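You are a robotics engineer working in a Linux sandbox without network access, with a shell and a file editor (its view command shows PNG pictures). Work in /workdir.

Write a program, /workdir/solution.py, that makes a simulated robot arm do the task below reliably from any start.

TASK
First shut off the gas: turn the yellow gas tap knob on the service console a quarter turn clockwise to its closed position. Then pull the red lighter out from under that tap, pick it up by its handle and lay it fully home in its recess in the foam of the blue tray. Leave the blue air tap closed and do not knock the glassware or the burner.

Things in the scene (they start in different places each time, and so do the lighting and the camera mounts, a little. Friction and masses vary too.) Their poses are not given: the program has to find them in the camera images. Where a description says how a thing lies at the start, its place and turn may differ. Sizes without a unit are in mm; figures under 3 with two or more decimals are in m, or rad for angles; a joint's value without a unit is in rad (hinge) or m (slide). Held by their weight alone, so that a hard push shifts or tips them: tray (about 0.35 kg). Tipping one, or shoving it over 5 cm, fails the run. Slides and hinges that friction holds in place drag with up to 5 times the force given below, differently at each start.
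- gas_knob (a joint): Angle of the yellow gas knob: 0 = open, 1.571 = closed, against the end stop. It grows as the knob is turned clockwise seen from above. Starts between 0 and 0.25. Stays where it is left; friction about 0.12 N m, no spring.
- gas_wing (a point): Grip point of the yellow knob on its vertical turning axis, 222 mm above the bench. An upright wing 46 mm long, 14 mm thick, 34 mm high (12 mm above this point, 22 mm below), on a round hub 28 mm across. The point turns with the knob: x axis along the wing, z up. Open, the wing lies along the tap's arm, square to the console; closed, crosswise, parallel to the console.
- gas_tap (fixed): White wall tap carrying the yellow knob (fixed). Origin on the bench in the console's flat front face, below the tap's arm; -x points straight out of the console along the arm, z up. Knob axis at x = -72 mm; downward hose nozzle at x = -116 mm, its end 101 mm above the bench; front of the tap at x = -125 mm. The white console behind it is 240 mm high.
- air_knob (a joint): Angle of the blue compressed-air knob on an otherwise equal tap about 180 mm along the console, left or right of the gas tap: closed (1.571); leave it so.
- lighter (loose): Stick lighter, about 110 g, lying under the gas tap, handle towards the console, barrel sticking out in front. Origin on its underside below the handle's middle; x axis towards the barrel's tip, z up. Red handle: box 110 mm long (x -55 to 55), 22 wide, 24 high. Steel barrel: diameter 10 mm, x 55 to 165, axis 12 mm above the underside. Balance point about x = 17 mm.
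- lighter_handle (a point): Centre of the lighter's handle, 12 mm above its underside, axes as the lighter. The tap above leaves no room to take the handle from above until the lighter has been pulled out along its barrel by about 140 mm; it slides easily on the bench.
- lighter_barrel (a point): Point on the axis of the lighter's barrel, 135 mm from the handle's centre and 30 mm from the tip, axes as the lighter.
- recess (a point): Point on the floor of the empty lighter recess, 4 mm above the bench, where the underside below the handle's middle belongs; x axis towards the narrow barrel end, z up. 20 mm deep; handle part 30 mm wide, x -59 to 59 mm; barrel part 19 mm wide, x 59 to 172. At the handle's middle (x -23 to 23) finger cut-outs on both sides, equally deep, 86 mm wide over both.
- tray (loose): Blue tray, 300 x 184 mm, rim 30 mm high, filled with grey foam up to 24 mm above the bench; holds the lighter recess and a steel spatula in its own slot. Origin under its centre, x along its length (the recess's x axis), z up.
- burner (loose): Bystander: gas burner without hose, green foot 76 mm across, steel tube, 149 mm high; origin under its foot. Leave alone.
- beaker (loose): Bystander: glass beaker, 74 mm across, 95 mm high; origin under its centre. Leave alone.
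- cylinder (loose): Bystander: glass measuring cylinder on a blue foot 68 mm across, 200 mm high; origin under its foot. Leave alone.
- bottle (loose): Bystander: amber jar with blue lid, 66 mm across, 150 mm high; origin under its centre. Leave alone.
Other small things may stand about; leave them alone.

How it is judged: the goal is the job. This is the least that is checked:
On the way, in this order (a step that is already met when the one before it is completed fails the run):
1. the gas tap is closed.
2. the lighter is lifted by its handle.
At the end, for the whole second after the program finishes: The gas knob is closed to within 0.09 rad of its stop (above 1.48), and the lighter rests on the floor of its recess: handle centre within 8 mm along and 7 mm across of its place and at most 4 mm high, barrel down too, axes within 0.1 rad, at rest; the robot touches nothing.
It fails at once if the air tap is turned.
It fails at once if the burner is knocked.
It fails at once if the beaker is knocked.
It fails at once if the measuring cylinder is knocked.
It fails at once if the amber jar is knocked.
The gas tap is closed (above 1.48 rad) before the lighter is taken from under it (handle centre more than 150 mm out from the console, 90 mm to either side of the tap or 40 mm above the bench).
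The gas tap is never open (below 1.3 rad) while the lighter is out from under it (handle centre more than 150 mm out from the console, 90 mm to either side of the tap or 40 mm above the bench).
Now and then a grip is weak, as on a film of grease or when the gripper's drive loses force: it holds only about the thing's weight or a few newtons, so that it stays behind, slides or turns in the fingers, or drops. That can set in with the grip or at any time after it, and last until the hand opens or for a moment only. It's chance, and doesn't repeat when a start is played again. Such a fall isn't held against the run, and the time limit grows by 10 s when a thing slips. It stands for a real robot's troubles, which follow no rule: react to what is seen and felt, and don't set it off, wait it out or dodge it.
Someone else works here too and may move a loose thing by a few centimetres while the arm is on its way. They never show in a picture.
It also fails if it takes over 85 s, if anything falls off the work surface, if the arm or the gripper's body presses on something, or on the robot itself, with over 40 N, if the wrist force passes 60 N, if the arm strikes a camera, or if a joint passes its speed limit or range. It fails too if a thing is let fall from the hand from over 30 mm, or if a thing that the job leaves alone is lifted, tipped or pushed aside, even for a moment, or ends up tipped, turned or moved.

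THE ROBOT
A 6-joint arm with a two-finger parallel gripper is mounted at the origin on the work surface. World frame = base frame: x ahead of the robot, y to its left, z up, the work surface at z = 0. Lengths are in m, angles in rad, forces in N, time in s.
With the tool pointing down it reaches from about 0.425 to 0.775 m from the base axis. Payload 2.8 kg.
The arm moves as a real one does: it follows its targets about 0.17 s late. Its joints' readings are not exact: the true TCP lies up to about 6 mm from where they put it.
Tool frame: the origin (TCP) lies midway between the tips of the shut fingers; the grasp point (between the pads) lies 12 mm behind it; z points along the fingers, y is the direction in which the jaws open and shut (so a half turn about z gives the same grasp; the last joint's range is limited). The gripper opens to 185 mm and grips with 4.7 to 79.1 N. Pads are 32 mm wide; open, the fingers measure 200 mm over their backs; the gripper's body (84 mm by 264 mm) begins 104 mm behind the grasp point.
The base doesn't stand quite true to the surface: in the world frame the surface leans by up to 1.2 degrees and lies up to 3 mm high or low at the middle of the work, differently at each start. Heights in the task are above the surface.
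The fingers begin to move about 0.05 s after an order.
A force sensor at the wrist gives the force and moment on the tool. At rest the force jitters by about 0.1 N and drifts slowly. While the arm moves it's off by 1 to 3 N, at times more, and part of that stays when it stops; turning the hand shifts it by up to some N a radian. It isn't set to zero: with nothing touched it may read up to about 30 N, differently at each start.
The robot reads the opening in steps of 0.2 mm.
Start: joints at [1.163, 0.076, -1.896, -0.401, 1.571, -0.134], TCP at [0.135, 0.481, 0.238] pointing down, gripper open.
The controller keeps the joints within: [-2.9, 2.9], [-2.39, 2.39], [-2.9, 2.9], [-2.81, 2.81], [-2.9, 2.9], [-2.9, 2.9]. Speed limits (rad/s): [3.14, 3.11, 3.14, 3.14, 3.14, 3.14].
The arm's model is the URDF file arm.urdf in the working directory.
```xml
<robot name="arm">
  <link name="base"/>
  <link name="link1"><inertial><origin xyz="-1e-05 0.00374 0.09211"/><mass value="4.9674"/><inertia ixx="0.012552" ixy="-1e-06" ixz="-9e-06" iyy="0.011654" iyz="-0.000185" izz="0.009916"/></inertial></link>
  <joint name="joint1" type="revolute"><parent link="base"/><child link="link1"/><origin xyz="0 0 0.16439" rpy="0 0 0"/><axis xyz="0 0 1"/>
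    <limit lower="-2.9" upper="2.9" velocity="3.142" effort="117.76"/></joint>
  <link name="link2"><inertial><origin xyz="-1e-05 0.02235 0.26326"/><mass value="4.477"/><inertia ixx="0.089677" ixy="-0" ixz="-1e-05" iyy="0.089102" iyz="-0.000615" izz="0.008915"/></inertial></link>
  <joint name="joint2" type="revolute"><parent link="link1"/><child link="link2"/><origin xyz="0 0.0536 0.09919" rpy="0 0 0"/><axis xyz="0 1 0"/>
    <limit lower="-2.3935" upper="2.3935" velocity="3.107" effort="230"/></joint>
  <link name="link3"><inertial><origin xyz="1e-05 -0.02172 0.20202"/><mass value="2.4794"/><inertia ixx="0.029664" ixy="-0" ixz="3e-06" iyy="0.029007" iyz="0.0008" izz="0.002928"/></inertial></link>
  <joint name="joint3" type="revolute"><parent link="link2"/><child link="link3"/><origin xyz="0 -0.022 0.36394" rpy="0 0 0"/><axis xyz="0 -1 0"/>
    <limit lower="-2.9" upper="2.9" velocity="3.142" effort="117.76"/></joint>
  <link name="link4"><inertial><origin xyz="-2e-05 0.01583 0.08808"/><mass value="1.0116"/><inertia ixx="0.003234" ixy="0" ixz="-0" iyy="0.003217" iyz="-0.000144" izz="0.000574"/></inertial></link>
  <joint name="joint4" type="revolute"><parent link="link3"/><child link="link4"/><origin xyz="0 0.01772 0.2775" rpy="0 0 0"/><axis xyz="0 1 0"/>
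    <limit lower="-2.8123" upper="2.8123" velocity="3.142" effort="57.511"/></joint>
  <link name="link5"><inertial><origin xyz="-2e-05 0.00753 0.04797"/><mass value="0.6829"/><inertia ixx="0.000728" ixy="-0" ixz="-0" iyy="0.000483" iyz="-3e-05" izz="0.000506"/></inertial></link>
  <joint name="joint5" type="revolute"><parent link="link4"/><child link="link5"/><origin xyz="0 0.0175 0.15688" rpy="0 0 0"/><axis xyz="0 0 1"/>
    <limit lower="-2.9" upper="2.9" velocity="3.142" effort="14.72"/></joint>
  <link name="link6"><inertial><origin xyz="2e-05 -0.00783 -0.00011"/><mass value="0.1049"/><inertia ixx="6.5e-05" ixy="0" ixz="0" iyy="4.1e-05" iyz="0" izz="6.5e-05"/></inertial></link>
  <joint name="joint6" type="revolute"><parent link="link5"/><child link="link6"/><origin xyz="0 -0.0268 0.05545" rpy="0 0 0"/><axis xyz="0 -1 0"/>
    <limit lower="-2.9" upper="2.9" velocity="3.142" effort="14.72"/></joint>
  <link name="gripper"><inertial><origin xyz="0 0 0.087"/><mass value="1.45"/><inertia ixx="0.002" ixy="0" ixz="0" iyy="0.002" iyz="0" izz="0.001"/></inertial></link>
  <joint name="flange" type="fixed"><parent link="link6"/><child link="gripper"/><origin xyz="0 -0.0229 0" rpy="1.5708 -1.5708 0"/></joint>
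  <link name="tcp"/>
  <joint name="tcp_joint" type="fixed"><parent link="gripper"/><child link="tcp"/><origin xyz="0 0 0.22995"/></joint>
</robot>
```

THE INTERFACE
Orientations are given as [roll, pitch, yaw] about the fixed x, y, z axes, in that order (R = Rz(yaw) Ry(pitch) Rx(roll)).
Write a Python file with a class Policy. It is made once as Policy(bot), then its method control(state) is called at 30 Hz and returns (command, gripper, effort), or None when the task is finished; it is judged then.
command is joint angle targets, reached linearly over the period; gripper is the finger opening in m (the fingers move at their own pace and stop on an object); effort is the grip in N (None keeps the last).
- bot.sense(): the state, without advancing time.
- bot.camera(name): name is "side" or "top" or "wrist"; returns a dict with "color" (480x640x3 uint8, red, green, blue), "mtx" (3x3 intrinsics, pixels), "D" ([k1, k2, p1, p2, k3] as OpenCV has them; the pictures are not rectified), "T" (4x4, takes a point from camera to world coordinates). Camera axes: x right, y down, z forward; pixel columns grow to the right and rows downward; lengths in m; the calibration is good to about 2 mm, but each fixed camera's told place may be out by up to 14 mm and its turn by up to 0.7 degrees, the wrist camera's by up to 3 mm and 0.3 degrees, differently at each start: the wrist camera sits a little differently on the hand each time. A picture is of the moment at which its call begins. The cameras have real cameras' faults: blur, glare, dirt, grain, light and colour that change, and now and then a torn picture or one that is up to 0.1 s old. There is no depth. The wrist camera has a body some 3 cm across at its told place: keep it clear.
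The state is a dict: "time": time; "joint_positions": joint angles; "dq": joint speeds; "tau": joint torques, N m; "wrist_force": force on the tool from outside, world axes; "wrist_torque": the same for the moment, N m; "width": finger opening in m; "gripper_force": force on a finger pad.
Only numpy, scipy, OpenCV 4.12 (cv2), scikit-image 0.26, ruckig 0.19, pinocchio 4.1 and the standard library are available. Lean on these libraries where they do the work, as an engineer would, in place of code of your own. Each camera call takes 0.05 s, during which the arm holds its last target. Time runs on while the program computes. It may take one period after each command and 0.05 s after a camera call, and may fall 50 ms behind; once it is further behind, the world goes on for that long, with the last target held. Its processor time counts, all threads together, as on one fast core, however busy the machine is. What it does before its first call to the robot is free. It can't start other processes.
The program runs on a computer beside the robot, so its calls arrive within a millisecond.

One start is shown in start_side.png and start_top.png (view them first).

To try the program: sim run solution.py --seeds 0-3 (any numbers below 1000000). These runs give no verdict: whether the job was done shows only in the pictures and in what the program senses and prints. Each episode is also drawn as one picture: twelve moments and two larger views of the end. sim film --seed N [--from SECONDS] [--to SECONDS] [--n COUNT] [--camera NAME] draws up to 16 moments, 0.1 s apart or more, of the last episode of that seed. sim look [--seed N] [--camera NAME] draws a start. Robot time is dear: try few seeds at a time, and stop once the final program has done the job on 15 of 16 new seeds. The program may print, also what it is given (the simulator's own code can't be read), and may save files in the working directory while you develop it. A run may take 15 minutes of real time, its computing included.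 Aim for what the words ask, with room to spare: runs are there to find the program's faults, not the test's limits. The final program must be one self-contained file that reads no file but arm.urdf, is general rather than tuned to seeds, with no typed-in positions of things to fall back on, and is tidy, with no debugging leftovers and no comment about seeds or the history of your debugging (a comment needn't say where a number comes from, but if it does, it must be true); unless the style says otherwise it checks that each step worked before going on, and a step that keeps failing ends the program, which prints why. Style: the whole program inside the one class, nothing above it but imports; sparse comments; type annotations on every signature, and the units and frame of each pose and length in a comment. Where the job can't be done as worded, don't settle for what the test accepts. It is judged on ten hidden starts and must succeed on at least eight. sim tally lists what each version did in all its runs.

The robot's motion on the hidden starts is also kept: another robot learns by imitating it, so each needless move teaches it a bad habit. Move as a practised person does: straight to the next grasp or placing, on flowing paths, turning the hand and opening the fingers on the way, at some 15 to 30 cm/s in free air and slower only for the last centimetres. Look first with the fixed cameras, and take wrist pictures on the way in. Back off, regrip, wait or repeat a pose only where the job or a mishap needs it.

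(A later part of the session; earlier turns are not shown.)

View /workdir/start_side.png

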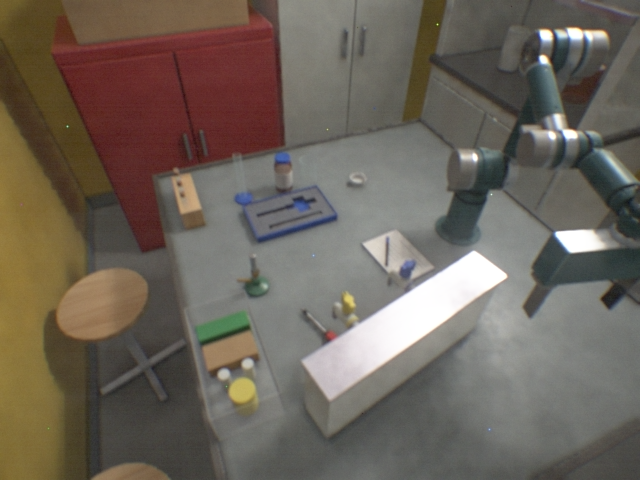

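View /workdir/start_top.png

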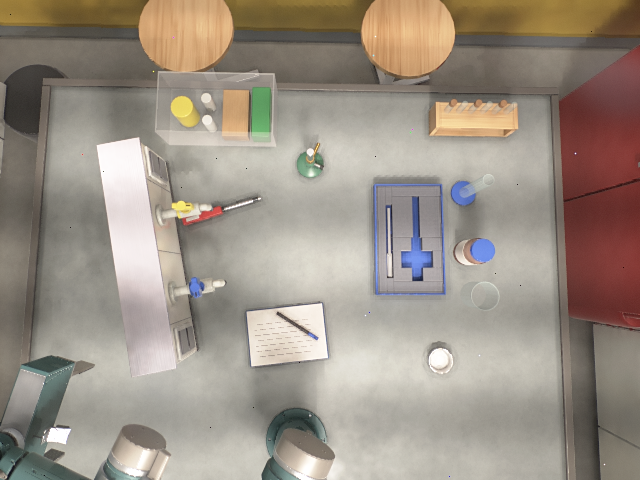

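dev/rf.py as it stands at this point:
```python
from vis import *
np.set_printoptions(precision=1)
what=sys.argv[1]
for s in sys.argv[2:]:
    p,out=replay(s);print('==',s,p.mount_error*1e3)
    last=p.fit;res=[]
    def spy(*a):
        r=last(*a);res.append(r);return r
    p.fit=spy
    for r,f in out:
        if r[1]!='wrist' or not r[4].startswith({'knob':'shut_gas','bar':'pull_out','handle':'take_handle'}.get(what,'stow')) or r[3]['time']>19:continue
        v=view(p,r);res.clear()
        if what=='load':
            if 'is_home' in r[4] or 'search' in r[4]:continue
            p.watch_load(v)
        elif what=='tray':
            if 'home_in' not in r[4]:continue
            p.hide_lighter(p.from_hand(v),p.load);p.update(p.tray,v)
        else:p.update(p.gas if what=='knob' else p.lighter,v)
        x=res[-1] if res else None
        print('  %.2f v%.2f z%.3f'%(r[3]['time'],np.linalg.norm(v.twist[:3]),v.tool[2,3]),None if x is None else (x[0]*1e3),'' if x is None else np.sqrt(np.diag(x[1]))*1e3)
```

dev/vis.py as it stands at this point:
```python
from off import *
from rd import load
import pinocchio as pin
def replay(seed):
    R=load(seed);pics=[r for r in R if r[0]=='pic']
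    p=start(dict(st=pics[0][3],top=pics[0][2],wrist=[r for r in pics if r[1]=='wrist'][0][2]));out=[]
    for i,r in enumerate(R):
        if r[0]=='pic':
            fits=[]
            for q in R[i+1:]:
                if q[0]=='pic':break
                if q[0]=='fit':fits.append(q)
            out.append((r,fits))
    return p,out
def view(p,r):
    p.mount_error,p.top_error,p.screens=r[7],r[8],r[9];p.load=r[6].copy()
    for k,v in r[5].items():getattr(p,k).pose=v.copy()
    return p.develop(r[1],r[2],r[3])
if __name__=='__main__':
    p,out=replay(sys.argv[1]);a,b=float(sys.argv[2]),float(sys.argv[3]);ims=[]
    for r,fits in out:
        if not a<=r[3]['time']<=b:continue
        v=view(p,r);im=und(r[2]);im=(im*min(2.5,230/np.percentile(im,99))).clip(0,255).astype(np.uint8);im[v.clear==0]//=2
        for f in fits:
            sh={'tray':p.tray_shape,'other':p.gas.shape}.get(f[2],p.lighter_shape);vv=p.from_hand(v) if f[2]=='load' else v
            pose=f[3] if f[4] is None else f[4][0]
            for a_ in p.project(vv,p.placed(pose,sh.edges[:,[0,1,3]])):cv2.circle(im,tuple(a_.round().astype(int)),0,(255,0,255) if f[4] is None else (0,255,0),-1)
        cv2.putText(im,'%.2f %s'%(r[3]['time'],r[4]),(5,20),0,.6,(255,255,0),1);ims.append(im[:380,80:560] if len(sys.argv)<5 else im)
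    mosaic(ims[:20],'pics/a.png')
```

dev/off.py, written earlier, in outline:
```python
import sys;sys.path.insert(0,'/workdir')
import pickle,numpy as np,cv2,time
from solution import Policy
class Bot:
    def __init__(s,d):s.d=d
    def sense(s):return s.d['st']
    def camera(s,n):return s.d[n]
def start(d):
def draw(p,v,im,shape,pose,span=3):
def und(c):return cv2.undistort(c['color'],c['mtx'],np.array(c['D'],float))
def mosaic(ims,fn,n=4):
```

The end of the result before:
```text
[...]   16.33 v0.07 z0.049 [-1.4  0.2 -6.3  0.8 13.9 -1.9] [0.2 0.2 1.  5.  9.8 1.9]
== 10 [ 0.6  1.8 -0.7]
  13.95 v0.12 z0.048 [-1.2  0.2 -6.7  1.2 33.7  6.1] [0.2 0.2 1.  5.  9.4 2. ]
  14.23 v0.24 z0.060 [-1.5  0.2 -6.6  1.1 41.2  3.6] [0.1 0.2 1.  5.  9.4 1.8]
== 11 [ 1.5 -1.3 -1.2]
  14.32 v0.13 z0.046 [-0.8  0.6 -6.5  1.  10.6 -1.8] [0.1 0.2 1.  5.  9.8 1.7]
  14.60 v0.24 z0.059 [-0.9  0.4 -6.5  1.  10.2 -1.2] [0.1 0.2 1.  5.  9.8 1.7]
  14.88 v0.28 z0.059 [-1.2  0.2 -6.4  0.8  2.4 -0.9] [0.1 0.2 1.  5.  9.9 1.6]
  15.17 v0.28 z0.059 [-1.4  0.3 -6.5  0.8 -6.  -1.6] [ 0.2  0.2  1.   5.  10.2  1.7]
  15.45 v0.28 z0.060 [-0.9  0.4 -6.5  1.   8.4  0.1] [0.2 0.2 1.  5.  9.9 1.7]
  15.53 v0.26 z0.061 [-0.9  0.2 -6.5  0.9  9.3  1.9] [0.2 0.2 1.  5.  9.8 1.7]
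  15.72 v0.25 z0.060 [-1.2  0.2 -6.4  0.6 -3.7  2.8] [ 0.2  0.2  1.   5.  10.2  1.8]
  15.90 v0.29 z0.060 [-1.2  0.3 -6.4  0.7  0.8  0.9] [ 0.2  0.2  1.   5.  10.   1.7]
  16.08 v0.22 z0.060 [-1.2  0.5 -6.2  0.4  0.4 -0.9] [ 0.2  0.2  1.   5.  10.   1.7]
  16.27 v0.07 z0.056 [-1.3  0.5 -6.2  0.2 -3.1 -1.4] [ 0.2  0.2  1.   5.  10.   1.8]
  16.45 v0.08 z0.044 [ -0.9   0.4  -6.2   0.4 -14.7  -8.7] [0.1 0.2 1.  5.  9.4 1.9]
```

```bash
cd /workdir; python dev/rf.py tray 5 7 8 9 11 | cut -c1-110; python dev/rf.py bar 6 7 8 9 10 11| cut -c1-75;python dev/rf.py handle 6 7 8 9 10 11| cut -c1-75; python dev/vis.py 6 11.5 15.2
```

View /workdir/pics/a.png

```text
== 5 [-2.7 -0.8 -1.6]
  15.24 v0.27 z0.060 [ 458.4 -283.9    1.2   17.5    8.9   29.1] [0.4 0.3 0.6 5.4 3.8 2. ]
  15.43 v0.27 z0.060 [ 458.3 -285.    -0.1    5.     8.1   28.8] [0.4 0.3 0.7 6.8 3.9 1.9]
  15.61 v0.27 z0.062 [ 458.5 -286.1   -1.3   -9.1   -1.1   32.9] [0.3 0.2 0.5 6.6 4.6 1.6]
  15.79 v0.18 z0.062 [ 459.5 -286.7   -0.1   -7.5    1.2   33.4] [0.4 0.2 0.5 6.9 4.5 1.6]
  15.97 v0.06 z0.060 [ 459.7 -287.1   -0.2    4.1    1.8   33.5] [0.3 0.1 0.5 7.4 4.5 1.6]
  16.16 v0.05 z0.054 [ 459.1 -287.1   -0.8   15.6    1.8   33.4] [0.4 0.1 0.5 6.8 4.5 1.6]
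  16.34 v0.07 z0.044 [ 459.8 -287.1   -0.2    6.4    2.3   33.5] [0.3 0.2 0.5 6.5 4.5 1.7]
== 7 [-0.4  0.4  0.7]
  15.36 v0.27 z0.061 [ 430.6 -244.4    0.     2.8   -2.9  269. ] [0.3 0.3 0.5 6.  4.  1.8]
  15.54 v0.27 z0.060 [ 430.3 -245.4   -1.1  -11.2  -11.8  273.1] [0.3 0.2 0.4 6.5 4.2 1.6]
  15.72 v0.26 z0.061 [ 433.8 -256.4   -0.9  -10.1  -10.2  333.4] [0.3 0.2 0.6 8.4 5.9 2. ]
  15.91 v0.14 z0.061 [ 432.1 -245.5    1.2   11.6   -8.   269.4] [0.4 0.2 0.5 8.2 4.  1.4]
  16.09 v0.03 z0.061 [ 432.1 -245.7    0.8   17.8   -9.6  270.2] [0.4 0.2 0.6 7.4 4.1 1.5]
  16.27 v0.01 z0.059 [ 432.  -245.8    0.4   23.5   -9.2  270.4] [0.3 0.2 0.6 7.2 4.2 1.5]
  16.46 v0.03 z0.058 [ 432.7 -247.     0.    22.2   -9.8  277.5] [0.3 0.2 0.6 7.2 4.4 1.6]
  16.64 v0.09 z0.046 [ 432.  -246.     0.8   18.5   -4.9  271. ] [0.3 0.2 0.5 6.7 4.4 1.7]
== 8 [ 0.3  0.9 -0.2]
  15.33 v0.26 z0.059 [ 569.5 -100.     5.4   10.7   14.5 -141.6] [0.3 0.2 0.4 4.8 5.  2.2]
  15.52 v0.27 z0.060 [ 569.9 -100.3    5.6    6.8   13.8 -142.4] [0.3 0.2 0.5 5.8 4.3 1.9]
  15.70 v0.27 z0.060 None 
  15.88 v0.22 z0.060 [ 570.7 -101.8    4.    -4.6    5.  -140.4] [0.3 0.1 0.5 5.9 4.4 1.4]
  16.07 v0.09 z0.060 [ 588.5 -104.6    3.9   -0.7    7.5 -140.3] [19.8  2.8  0.6  8.2  3.7  1.3]
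  16.25 v0.09 z0.050 [ 570.8 -102.3    3.4    8.9    6.3 -139.3] [0.3 0.2 0.5 6.4 4.1 1.5]
== 9 [-0.4 -1.4  0.1]
  15.23 v0.27 z0.059 [ 521.  -281.3    1.   -25.1  -24.5 -118.6] [0.3 0.4 0.8 5.2 7.2 3.8]
  15.42 v0.27 z0.061 [ 501.9 -288.2    6.6   -4.6   16.9 -156.7] [0.3 0.2 0.5 5.4 5.  2.1]
  15.60 v0.28 z0.061 None 
  15.78 v0.28 z0.061 [ 502.9 -289.4    6.4  -26.6    7.5 -155.5] [0.3 0.2 0.5 6.1 4.6 1.7]
  15.97 v0.16 z0.062 [ 503.4 -289.9    6.7  -21.4    6.1 -155.7] [0.3 0.2 0.5 6.6 4.3 1.5]
  16.15 v0.06 z0.060 [ 503.2 -290.2    6.3  -10.8    5.7 -154.7] [0.3 0.2 0.6 6.8 4.7 1.6]
  16.33 v0.07 z0.049 [ 503.  -290.2    6.5  -13.3    8.7 -155.3] [0.3 0.2 0.6 6.4 5.1 1.7]
== 11 [ 1.5 -1.3 -1.2]
  15.53 v0.26 z0.061 [ 420.6 -321.1    1.2  -22.    -1.9  337.7] [0.3 0.3 0.5 5.6 4.3 1.8]
  15.72 v0.25 z0.060 [ 421.3 -321.1    2.   -28.    -5.5  336.7] [0.3 0.3 0.5 5.8 3.6 1.6]
  15.90 v0.29 z0.060 [ 421.8 -321.6    2.   -22.8   -6.8  335.1] [0.3 0.3 0.5 6.7 4.4 1.7]
  16.08 v0.22 z0.060 [ 422.6 -322.     2.4  -15.2   -3.   334.8] [0.4 0.2 0.5 6.7 4.2 1.5]
  16.27 v0.07 z0.056 [ 422.3 -324.6    0.8   -5.4   -7.5  348.7] [0.3 0.2 0.6 7.2 4.4 1.6]
  16.45 v0.08 z0.044 [ 423.1 -322.7    2.5  -10.2   -1.5  336.4] [0.3 0.2 0.5 6.3 4.4 1.6]
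== 6 [-0.3 -1.   1.8]
  7.91 v0.12 z0.266 [  446.6   250.5     1.6    -2.2    -0.1 -1205.7] [ 0.6
  8.09 v0.11 z0.264 [  447.2   250.4     5.7    -2.6     0.1 -1181.7] [ 0.5
  8.28 v0.16 z0.252 [  448.7   252.4     0.6    -0.1     0.4 -1201.6] [ 0.6
  8.46 v0.25 z0.213 [  451.6   249.3    12.3    -2.8     0.  -1262.7] [ 0.5
  8.64 v0.26 z0.164 [  450.2   251.5     3.3    -0.3    -0.7 -1216.8] [ 0.4
  8.82 v0.22 z0.116 [  450.8   249.7    -4.4    -0.1    -0.9 -1205.8] [ 0.4
  9.01 v0.11 z0.085 [  450.    250.5     6.6    -1.7     1.9 -1209.3] [ 0.4
  9.19 v0.08 z0.069 [  451.3   251.      0.8    -2.7    -2.4 -1243.2] [ 0.4
== 7 [-0.4  0.4  0.7]
  7.38 v0.10 z0.264 [  397.1   319.4     2.7    -1.     -1.4 -1393.4] [ 0.6
  7.56 v0.11 z0.262 [  398.7   319.1     7.7    -0.7    -1.5 -1401.2] [ 0.6
  7.74 v0.15 z0.248 [  395.    320.6     2.6    -0.     -1.2 -1310.1] [ 0.6
  7.92 v0.24 z0.211 [  397.2   321.9     0.7    -0.9     0.7 -1352. ] [ 0.4
  8.11 v0.23 z0.165 [  400.    315.8     5.      0.4    -2.2 -1399.6] [ 0.3
  8.29 v0.25 z0.118 [  399.    320.2     4.      0.8    -2.4 -1391.3] [ 0.3
  8.47 v0.16 z0.077 [  398.9   321.9     0.4     1.5     0.7 -1369.8] [ 0.3
== 8 [ 0.3  0.9 -0.2]
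  8.22 v0.12 z0.260 [  570.7   267.2    -8.9    -2.      1.3 -1448.7] [ 0.5
  8.40 v0.11 z0.260 [  573.    267.8    -5.3    -1.6     1.4 -1475.6] [ 0.4
  8.58 v0.17 z0.244 [  573.8   268.6    -4.5    -1.2     1.1 -1477.2] [ 0.5
  8.77 v0.26 z0.204 [  574.5   269.1    -4.7    -2.6     1.  -1477.5] [ 0.3
  8.95 v0.26 z0.154 [  575.1   268.9    -4.9    -2.5     0.6 -1472.7] [ 0.3
  9.13 v0.25 z0.105 [  575.5   269.2    -4.9    -3.      0.3 -1477.3] [ 0.3
  9.32 v0.15 z0.065 [  575.4   269.3    -4.8    -3.1     0.4 -1477. ] [ 0.3
== 9 [-0.4 -1.4  0.1]
  7.87 v0.11 z0.262 [  553.9   262.5   -11.1    -1.6     1.8 -1614.5] [ 0.5
  8.05 v0.11 z0.261 [  553.    265.     -3.1    -2.      1.4 -1557.7] [ 0.4
  8.23 v0.20 z0.245 [  553.2   265.2    -4.8    -2.4    -5.2 -1556. ] [ 0.4
  8.42 v0.25 z0.206 [  553.5   265.3    -4.5    -5.7    -9.1 -1559.1] [ 0.3
  8.60 v0.26 z0.156 [  553.9   264.7    -0.     -1.1    -1.7 -1562.7] [ 0.3
  8.78 v0.25 z0.106 [  554.2   265.6    -3.9    -0.8    -3.3 -1563.2] [ 0.3
  8.97 v0.15 z0.066 [  554.2   265.3    -2.3    -2.3    -4.8 -1563.6] [ 0.3
== 10 [ 0.6  1.8 -0.7]
  7.00 v0.11 z0.264 [  401.    320.     -0.3    -1.2    -0.1 -1606.3] [ 0.6
  7.18 v0.12 z0.263 [  402.7   321.3    -1.5    -1.2     0.2 -1612.9] [ 0.5
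  7.37 v0.15 z0.249 [  404.3   320.6     2.7     0.4     0.3 -1620.9] [ 0.5
  7.55 v0.25 z0.210 [  405.1   319.9     4.6    -2.     -0.1 -1631.6] [ 0.3
  7.73 v0.25 z0.162 [  405.5   319.7     3.9    -1.9     0.3 -1634.2] [ 0.3
  7.92 v0.25 z0.112 [  405.7   320.9     1.4    -2.7     1.4 -1624.7] [ 0.3
  8.10 v0.16 z0.072 [  406.    318.2     5.7    -1.8    -1.4 -1667.3] [ 0.3
  8.28 v0.09 z0.050 [  405.9   318.6     5.5    -4.     -0.5 -1668.8] [ 0.3
== 11 [ 1.5 -1.3 -1.2]
  7.67 v0.12 z0.257 [  526.3   261.8   -12.1    -2.3     1.7 -1949.9] [ 0.4
  7.85 v0.12 z0.256 [  527.7   262.1   -10.5    -2.1     1.9 -1956.9] [ 0.3
  8.03 v0.19 z0.240 [  528.3   262.3    -8.8    -0.7     1.2 -1943.3] [ 0.5
  8.22 v0.25 z0.201 [  529.2   262.3    -8.1    -1.      0.6 -1948.2] [ 0.5
  8.40 v0.26 z0.151 [  530.3   262.5   -10.5    -1.2     0.2 -1948.8] [ 0.5
  8.58 v0.25 z0.101 [  530.2   262.1    -8.8     0.2    -0.6 -1947.1] [ 0.4
  8.77 v0.15 z0.061 [  530.6   262.    -14.3     1.9    -1.3 -1947. ] [ 0.4
== 6 [-0.3 -1.   1.8]
  12.26 v0.09 z0.014 [ 513.3  108.2   -1.6    0.3   -1.9 -266.7] [ 2.4  6. 
  12.44 v0.13 z0.039 [ 524.4  133.5    4.8    0.3   -0.1 -466.7] [ 0.8  0.5
  12.62 v0.17 z0.052 [ 524.1  133.9    3.3   -0.1   -1.4 -464.2] [ 0.6  0.4
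  12.81 v0.24 z0.052 [ 523.2  134.7    1.     1.3   -0.4 -459.1] [ 0.4  0.3
  12.99 v0.18 z0.052 [ 522.6  135.1   -1.4   11.2   20.6 -457.3] [ 0.2  0.2
  13.18 v0.04 z0.049 [ 523.2  134.4   -0.7   11.3   28.3 -454.5] [ 0.2  0.2
  13.36 v0.10 z0.038 [ 523.3  134.1    0.8   11.1   25.6 -452.7] [ 0.2  0.2
  18.49 v0.01 z0.137 [ 521.4  106.2    2.5   12.1   26.9 -395.1] [ 0.2  0.3
  18.68 v0.03 z0.138 [ 521.   106.4    1.     7.4   19.  -395.7] [ 0.2  0.3
  18.86 v0.17 z0.126 [ 521.9  105.9    0.     9.8   23.4 -396.4] [ 0.2  0.3
== 7 [-0.4  0.4  0.7]
  11.64 v0.09 z0.016 None 
  11.82 v0.11 z0.038 [  443.3   192.2    10.3     1.5    -3.1 -1394. ] [ 0.
  12.01 v0.16 z0.049 [  442.7   196.8    -1.8     0.4     1.3 -1409.4] [ 0.
  12.19 v0.25 z0.050 [  441.7   195.1    -1.1     3.4    -2.  -1384.6] [ 0.
  12.38 v0.19 z0.051 [  441.5   195.2    -1.1    11.1    14.6 -1377. ] [ 0.
  12.56 v0.07 z0.045 [  441.4   194.9    -0.3    11.8    15.1 -1374.2] [ 0.
  12.74 v0.08 z0.035 [  441.2   194.6    -0.4    10.3    12.2 -1373. ] [ 0.
== 8 [ 0.3  0.9 -0.2]
  12.28 v0.09 z0.005 None 
  12.47 v0.13 z0.030 None 
  12.65 v0.18 z0.043 [ 614.4  132.7   -0.8   -3.9    1.4 -977. ] [ 0.9  1.5
  12.83 v0.25 z0.042 [ 605.9  138.6   -3.6   -2.7   -0.2 -889. ] [ 0.3  0.3
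  13.02 v0.19 z0.042 [ 605.6  138.3   -2.2    5.    20.7 -886.5] [ 0.2  0.2
  13.20 v0.06 z0.042 [ 605.8  137.8   -4.9   -2.7    0.2 -889.1] [ 0.2  0.2
  13.38 v0.01 z0.042 [ 606.3  138.    -5.    -2.    -0.4 -891. ] [ 0.2  0.2
  13.57 v0.10 z0.031 [ 605.9  137.8   -5.    -0.2    3.  -889.4] [ 0.2  0.2
== 9 [-0.4 -1.4  0.1]
  11.80 v0.08 z0.010 [  513.1   122.9     2.     -3.6    -2.  -1249.3] [ 8.
  11.98 v0.11 z0.031 [  559.7   133.2    -6.     -0.6    -5.6 -1561.5] [ 2.
  12.17 v0.16 z0.042 [  557.7   129.1    11.8     2.2    -2.6 -1562.9] [ 0.
  12.35 v0.25 z0.043 [  558.5   132.2    -2.9    -1.7    -3.3 -1562.5] [ 0.
  12.53 v0.19 z0.045 [  558.2   132.1    -3.      0.3    -4.  -1564.3] [ 0.
  12.72 v0.08 z0.041 [  558.2   131.8    -4.3    -2.6   -12.4 -1565.8] [ 0.
  12.90 v0.07 z0.030 [  558.8   131.4    -5.3    -1.     -7.2 -1563. ] [ 0.
== 10 [ 0.6  1.8 -0.7]
  11.45 v0.08 z0.017 [  352.3   202.2     0.8     0.1     4.4 -1760.9] [ 6.
  11.63 v0.11 z0.038 [  404.5   186.3     8.1    -6.2    -1.3 -1553.4] [ 0.
  11.82 v0.16 z0.049 [  402.4   187.7     4.8    -1.4    -1.  -1524.6] [ 0.
  12.00 v0.25 z0.051 [  401.9   188.6     3.3    -1.      0.3 -1517.9] [ 0.
  12.18 v0.19 z0.052 [  401.9   188.5    -0.3     2.7     8.9 -1517.2] [ 0.
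  12.37 v0.08 z0.048 [  401.6   188.1     0.7     4.7    14.6 -1514.8] [ 0.
  12.55 v0.08 z0.036 [  401.6   188.      0.6     5.3    14.7 -1514.2] [ 0.
  17.20 v0.01 z0.137 [  418.6    90.8     0.1     5.1    12.6 -1208.2] [ 0.
  17.38 v0.04 z0.138 [  419.1    90.9     0.1     5.6    11.5 -1211.6] [ 0.
  17.57 v0.17 z0.125 [  419.5    90.6    -3.7     3.8     5.1 -1212. ] [ 0.
  17.75 v0.24 z0.082 [  418.8    90.5    -0.1    12.     22.4 -1211.5] [ 0.
  17.93 v0.16 z0.041 [  418.6    90.4    -0.2    12.8    23.4 -1208.5] [ 0.
== 11 [ 1.5 -1.3 -1.2]
  11.60 v0.08 z0.004 [  409.    180.5   -11.3     0.5     1.7 -2179.1] [ 5.
  11.78 v0.11 z0.024 [  412.8   179.2   -13.7     0.8     1.5 -2215.4] [ 4.
  11.97 v0.15 z0.035 [  474.9   141.2    -7.1    -0.     -1.9 -1938.2] [ 0.
  12.15 v0.25 z0.038 [  475.7   141.3    -9.9     2.7    -0.4 -1941.7] [ 0.
  12.33 v0.19 z0.038 [  477.2   146.7    -8.2     2.8     2.3 -1940.5] [ 0.
  12.52 v0.06 z0.038 [  475.2   140.6    -9.2     4.6     5.1 -1952.9] [ 0.
  12.70 v0.04 z0.033 [  475.    140.5    -8.5     4.5     6.3 -1953.3] [ 0.
  12.88 v0.07 z0.023 [  475.4   140.3    -9.6     4.3     1.3 -1957.3] [ 0.
```

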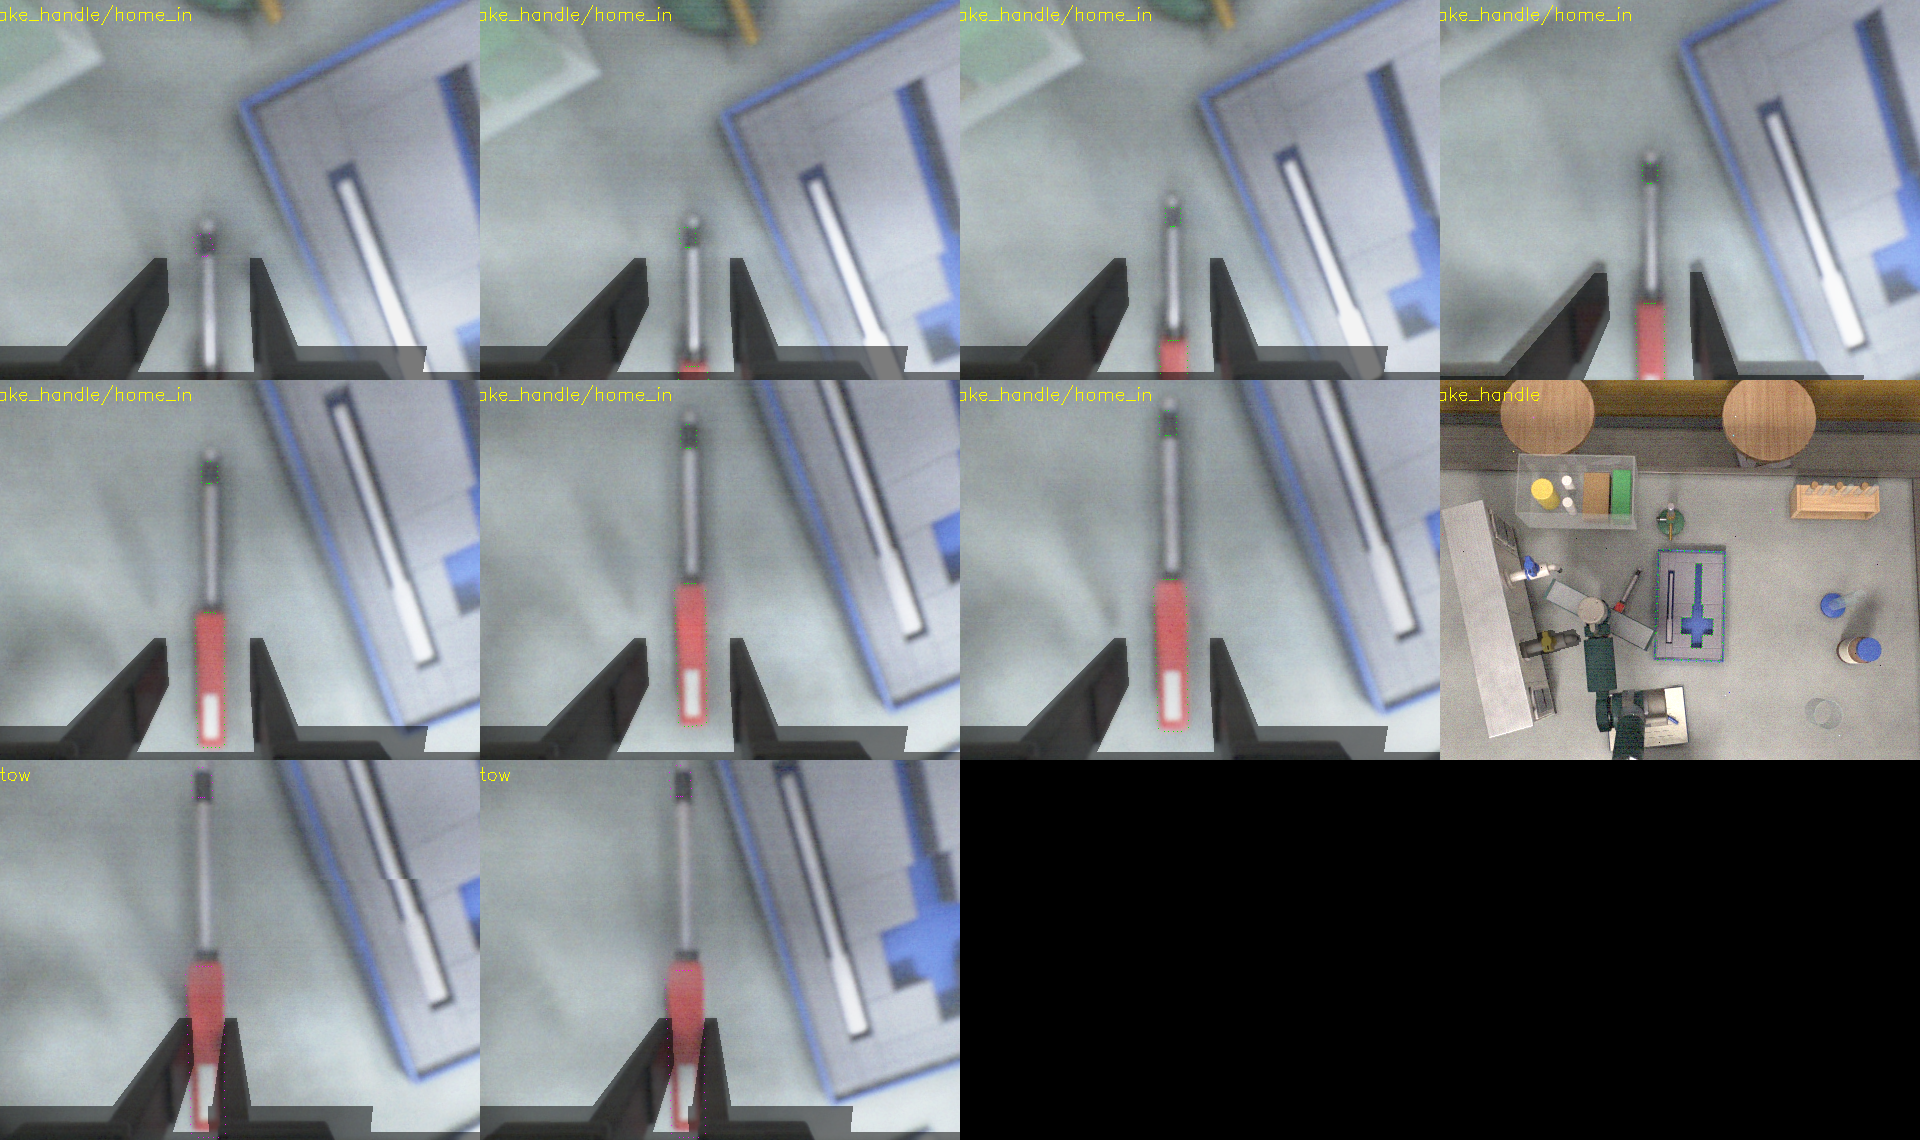

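```bash
cd /workdir; cat > dev/lv.py <<'E'
from vis import *
ims=[]
for s in ['5','6','7','8','9','10','11']:
    p,out=replay(s);M=None;d=[]
    for r,f in out:
        if r[1]!='wrist':continue
        m=np.linalg.inv(p.tool_frame(r[3]['joint_positions']))@r[2]['T'];M=m if M is None else M
        e=np.linalg.norm((m-M)[:3,3])
        if e>.0003:d.append((round(r[3]['time'],2),round(e*1e3,1)))
    print(s,d)
    if s in('6','7','10'):
      K=[r for r,f in out if r[4].startswith('pull_out') and r[1]=='wrist'][-5:]
      for r in K:
        v=view(p,r);ro,sc=p.sweep(v,p.lighter_shape.probes,p.lighter.pose,.06,.45);x=p.locate(v,p.lighter_shape,p.lighter.pose,.06,.45);print(ro,sc,x[0])
        im=und(r[2]);im=(im*(240/np.percentile(im,99))).clip(0,255).astype(np.uint8)
        ims.append(draw(p,v,im,p.lighter_shape,x[0],4))
mosaic(ims,'pics/a.png',5)
E
python dev/lv.py
```

View /workdir/pics/a.png

```text
5 [(7.66, np.float64(8.1))]
6 [(12.81, np.float64(9.9))]
[ 0.4  0.2  0.  -0.  -0.  -1.2] 0.8429974317550659 [ 0.5  0.2  0.  -0.   0.  -1.3]
[ 0.4  0.3  0.  -0.  -0.  -1.2] 0.8057687282562256 [ 0.5  0.3  0.  -0.  -0.  -1.2]
[ 0.4  0.2  0.  -0.   0.  -1.2] 0.9280590415000916 [ 0.5  0.2 -0.  -0.  -0.  -1.2]
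[ 0.4  0.2  0.  -0.  -0.  -1.2] 0.8996169567108154 [ 0.4  0.3  0.  -0.   0.  -1.2]
[ 0.5  0.2  0.  -0.  -0.  -1.3] 0.7852156758308411 [ 0.5  0.3  0.  -0.  -0.  -1.2]
7 []
[ 0.4  0.3  0.  -0.  -0.  -1.2] 0.7237519025802612 [ 0.4  0.3  0.  -0.  -0.  -1.3]
[ 0.4  0.3  0.  -0.  -0.  -1.3] 0.9408320188522339 [ 0.4  0.3  0.  -0.   0.  -1.4]
[ 0.4  0.3  0.  -0.  -0.  -1.4] 0.946125328540802 [ 0.4  0.3  0.   0.  -0.  -1.4]
[ 0.4  0.3  0.  -0.  -0.  -1.4] 0.9617131352424622 [ 0.4  0.3  0.   0.  -0.  -1.4]
[ 0.4  0.3  0.  -0.  -0.  -1.3] 0.8624172210693359 [ 0.4  0.3  0.   0.   0.  -1.4]
8 [(2.08, np.float64(16.4)), (13.02, np.float64(6.6))]
9 []
10 []
[ 0.4  0.3  0.  -0.   0.  -1.7] 1.0759108066558838 [ 0.4  0.3  0.  -0.  -0.  -1.6]
[ 0.4  0.3  0.  -0.   0.  -1.6] 1.0436019897460938 [ 0.4  0.3  0.  -0.   0.  -1.6]
[ 0.4  0.3  0.  -0.   0.  -1.6] 1.035243034362793 [ 0.4  0.3  0.  -0.   0.  -1.6]
[ 0.4  0.3  0.  -0.   0.  -1.6] 0.7996705770492554 [ 0.4  0.3  0.  -0.  -0.  -1.7]
[ 0.4  0.3  0.  -0.   0.  -1.6] 0.6554477214813232 [ 0.4  0.3  0.  -0.  -0.  -1.7]
11 [(8.4, np.float64(8.6))]
```

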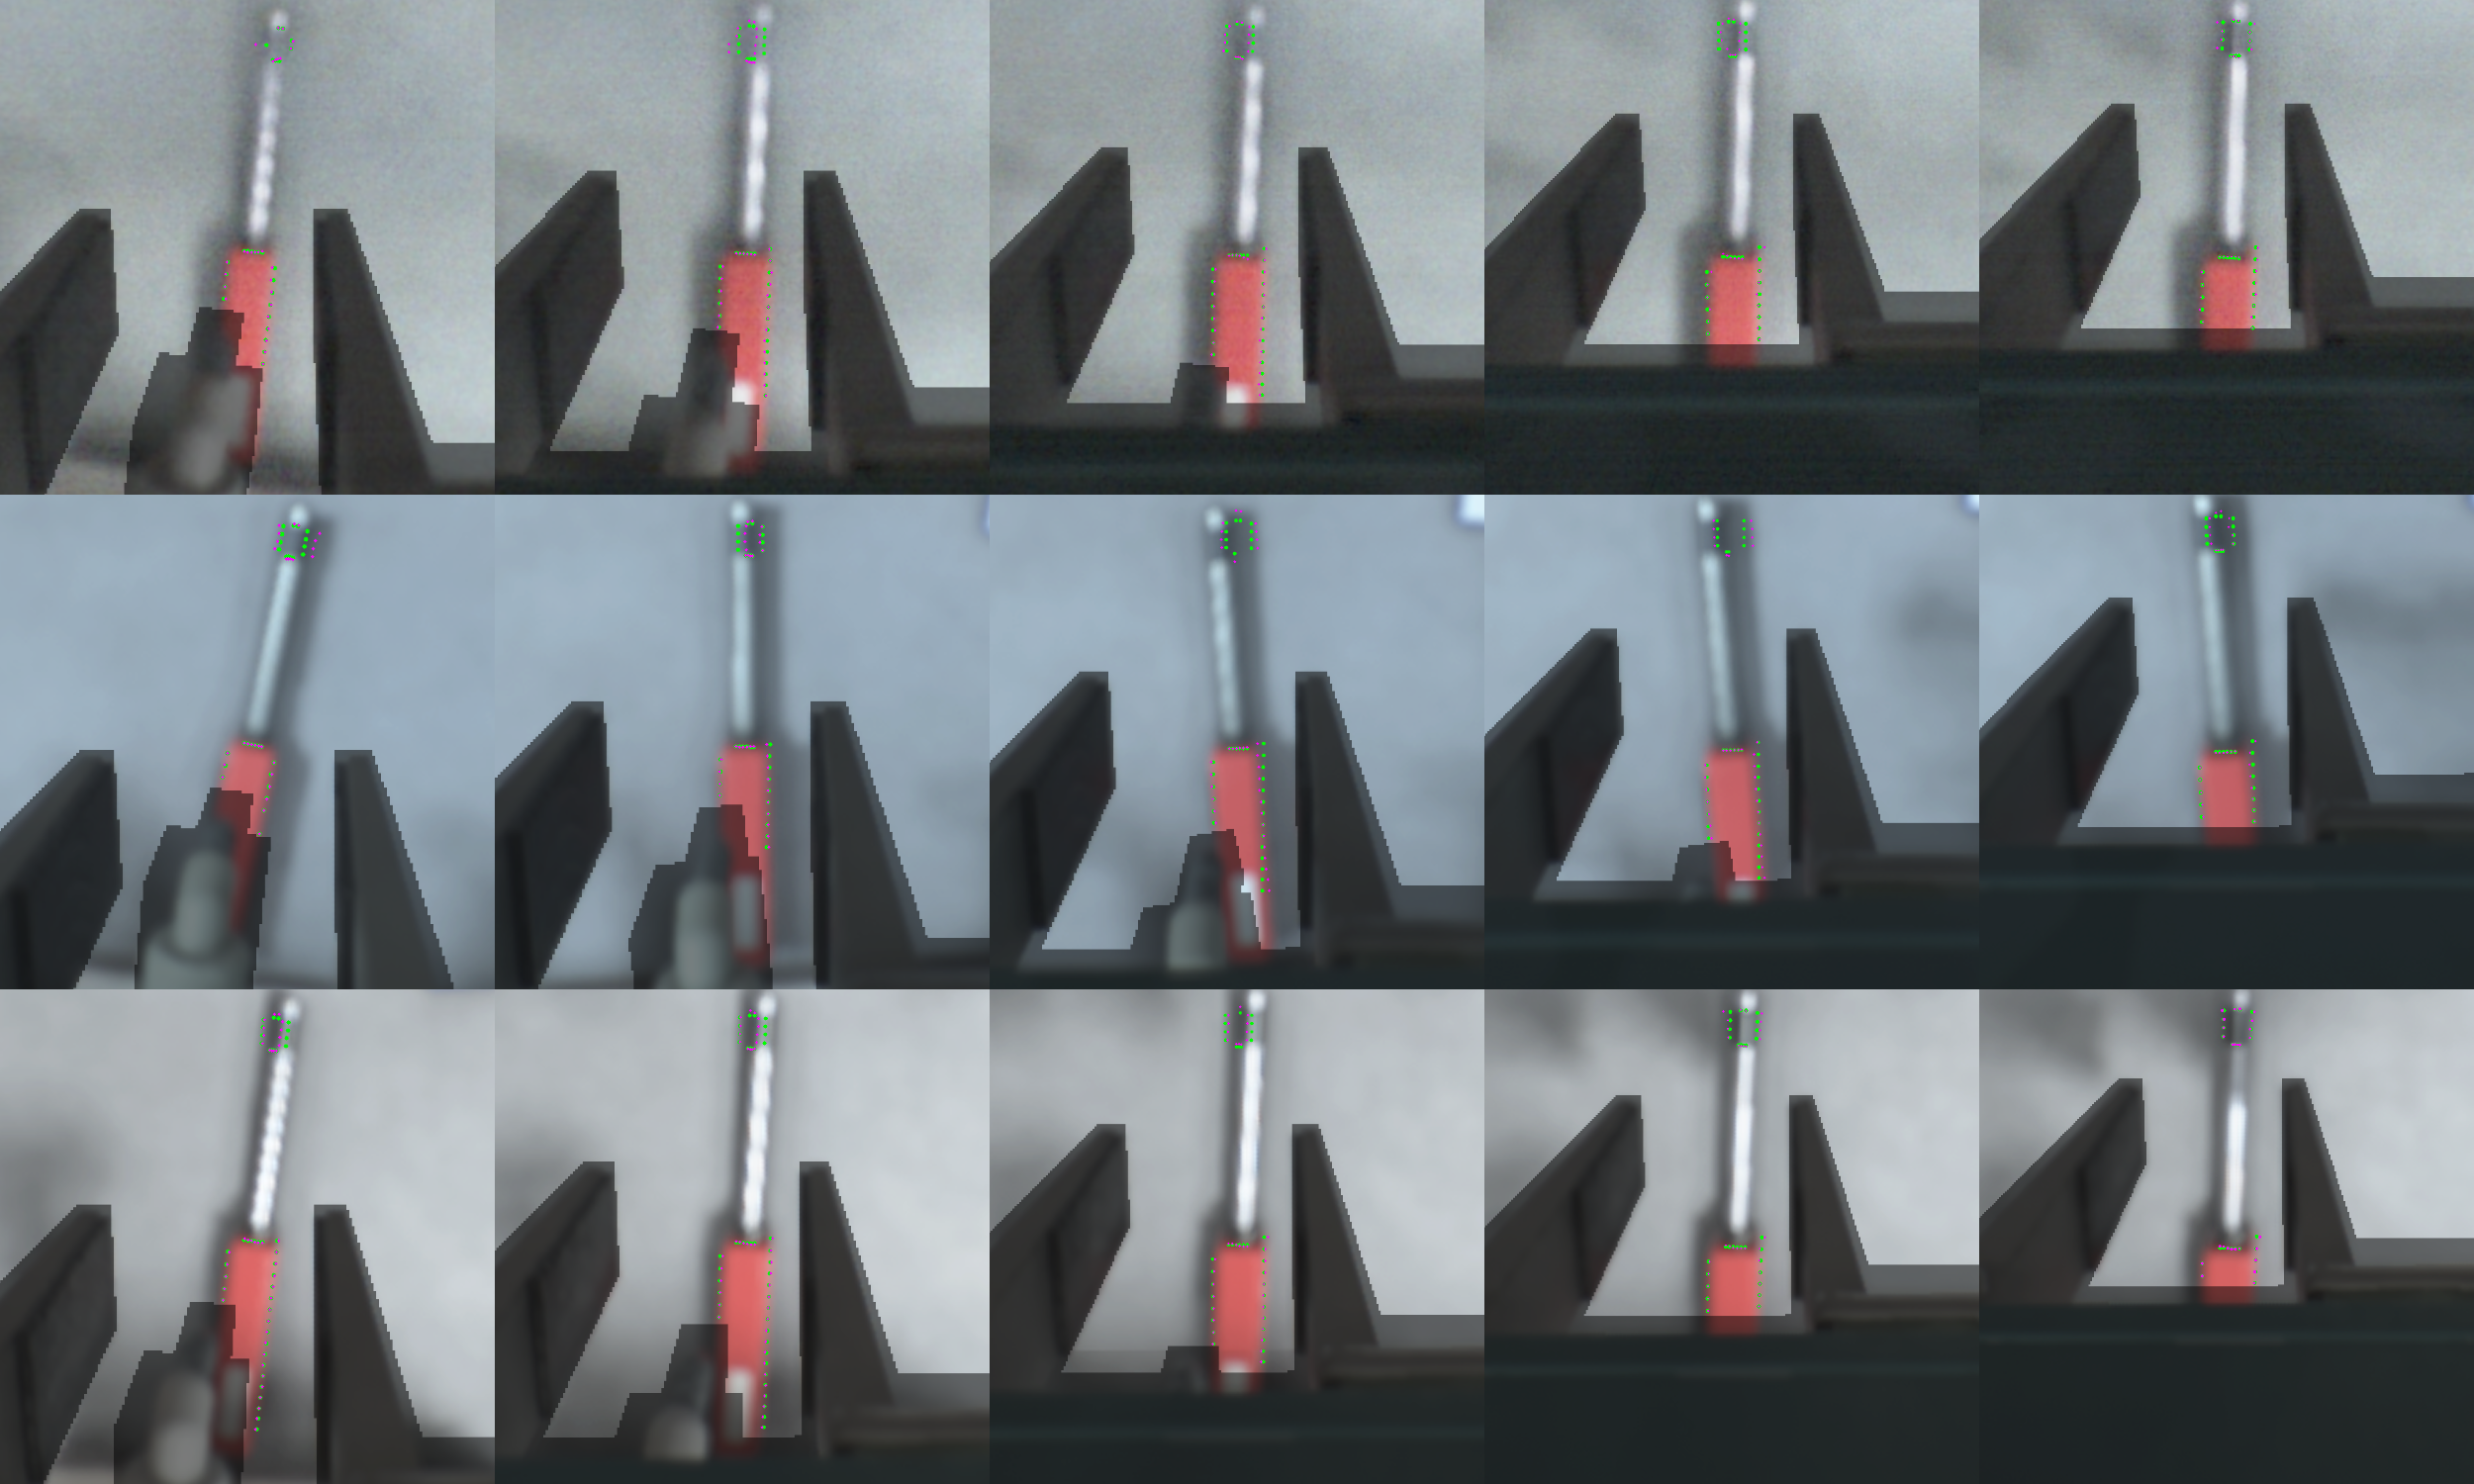

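```bash
cd /workdir; cat > dev/jar.py <<'E'
from off import *
for i in range(12):
    d=pickle.load(open(f'data/s{i}.pkl','rb'));p=start(d);v=p.snap('top');h=np.r_[p.tray.pose[:2],p.tray.pose[5]]
    a=p.blobs(v,2,.005,(1.5e-3,6e-3));b=p.blobs(v,2,.15,(1.5e-3*.79,6e-3*.79))
    k=[j for j in range(len(a)) if a[j,1]<-.38 and np.linalg.norm(a[j,:2]-h[:2])>.1];k.sort(key=lambda j:-a[j,0])
    cyl=a[k[0],:2];jar=b[k[-1],:2]
    print(i,h,'cyl',cyl,(p.box_distance(h,cyl[None],(.042,.132))-.015).round(3),'jar',jar,(p.box_distance(h,jar[None],(.042,.132))-.033).round(3))
E
python dev/jar.py
```

```text
0 [ 0.3813 -0.2386 -0.3382] cyl [ 0.5996 -0.4891] [0.234] jar [ 0.4893 -0.509 ] [0.14]
1 [ 0.4609 -0.2132  0.1794] cyl [ 0.6475 -0.4335] [0.141] jar [ 0.5088 -0.4972] [0.123]
2 [ 0.5047 -0.1996 -0.1422] cyl [ 0.6237 -0.4402] [0.127] jar [ 0.4875 -0.4922] [0.127]
3 [ 0.5199 -0.2681 -0.3504] cyl [ 0.6229 -0.4492] [0.102] jar [ 0.5219 -0.516 ] [0.077]
4 [ 0.4867 -0.2475  0.1368] cyl [ 0.6018 -0.4913] [0.116] jar [ 0.5022 -0.5191] [0.106]
5 [ 0.4538 -0.2877  0.0277] cyl [ 0.5401 -0.5143] [0.089] jar [ 0.4263 -0.469 ] [0.015]
6 [ 0.5147 -0.1045 -0.011 ] cyl [ 0.5805 -0.4787] [0.228] jar [ 0.4592 -0.5169] [0.248]
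7 [ 0.4324 -0.2524  0.2726] cyl [ 0.597  -0.4447] [0.102] jar [ 0.428  -0.5268] [0.103]
8 [ 0.5608 -0.1284 -0.1396] cyl [ 0.577  -0.4726] [0.193] jar [ 0.4644 -0.5067] [0.223]
9 [ 0.5302 -0.2752 -0.1585] cyl [ 0.6145 -0.4552] [0.062] jar [ 0.4665 -0.5429] [0.109]
10 [ 0.4624 -0.1991 -0.1921] cyl [ 0.5836 -0.458 ] [0.146] jar [ 0.4743 -0.4936] [0.124]
11 [ 0.405  -0.3247  0.3384] cyl [ 0.6015 -0.5044] [0.118] jar [ 0.4843 -0.5344] [0.059]
```

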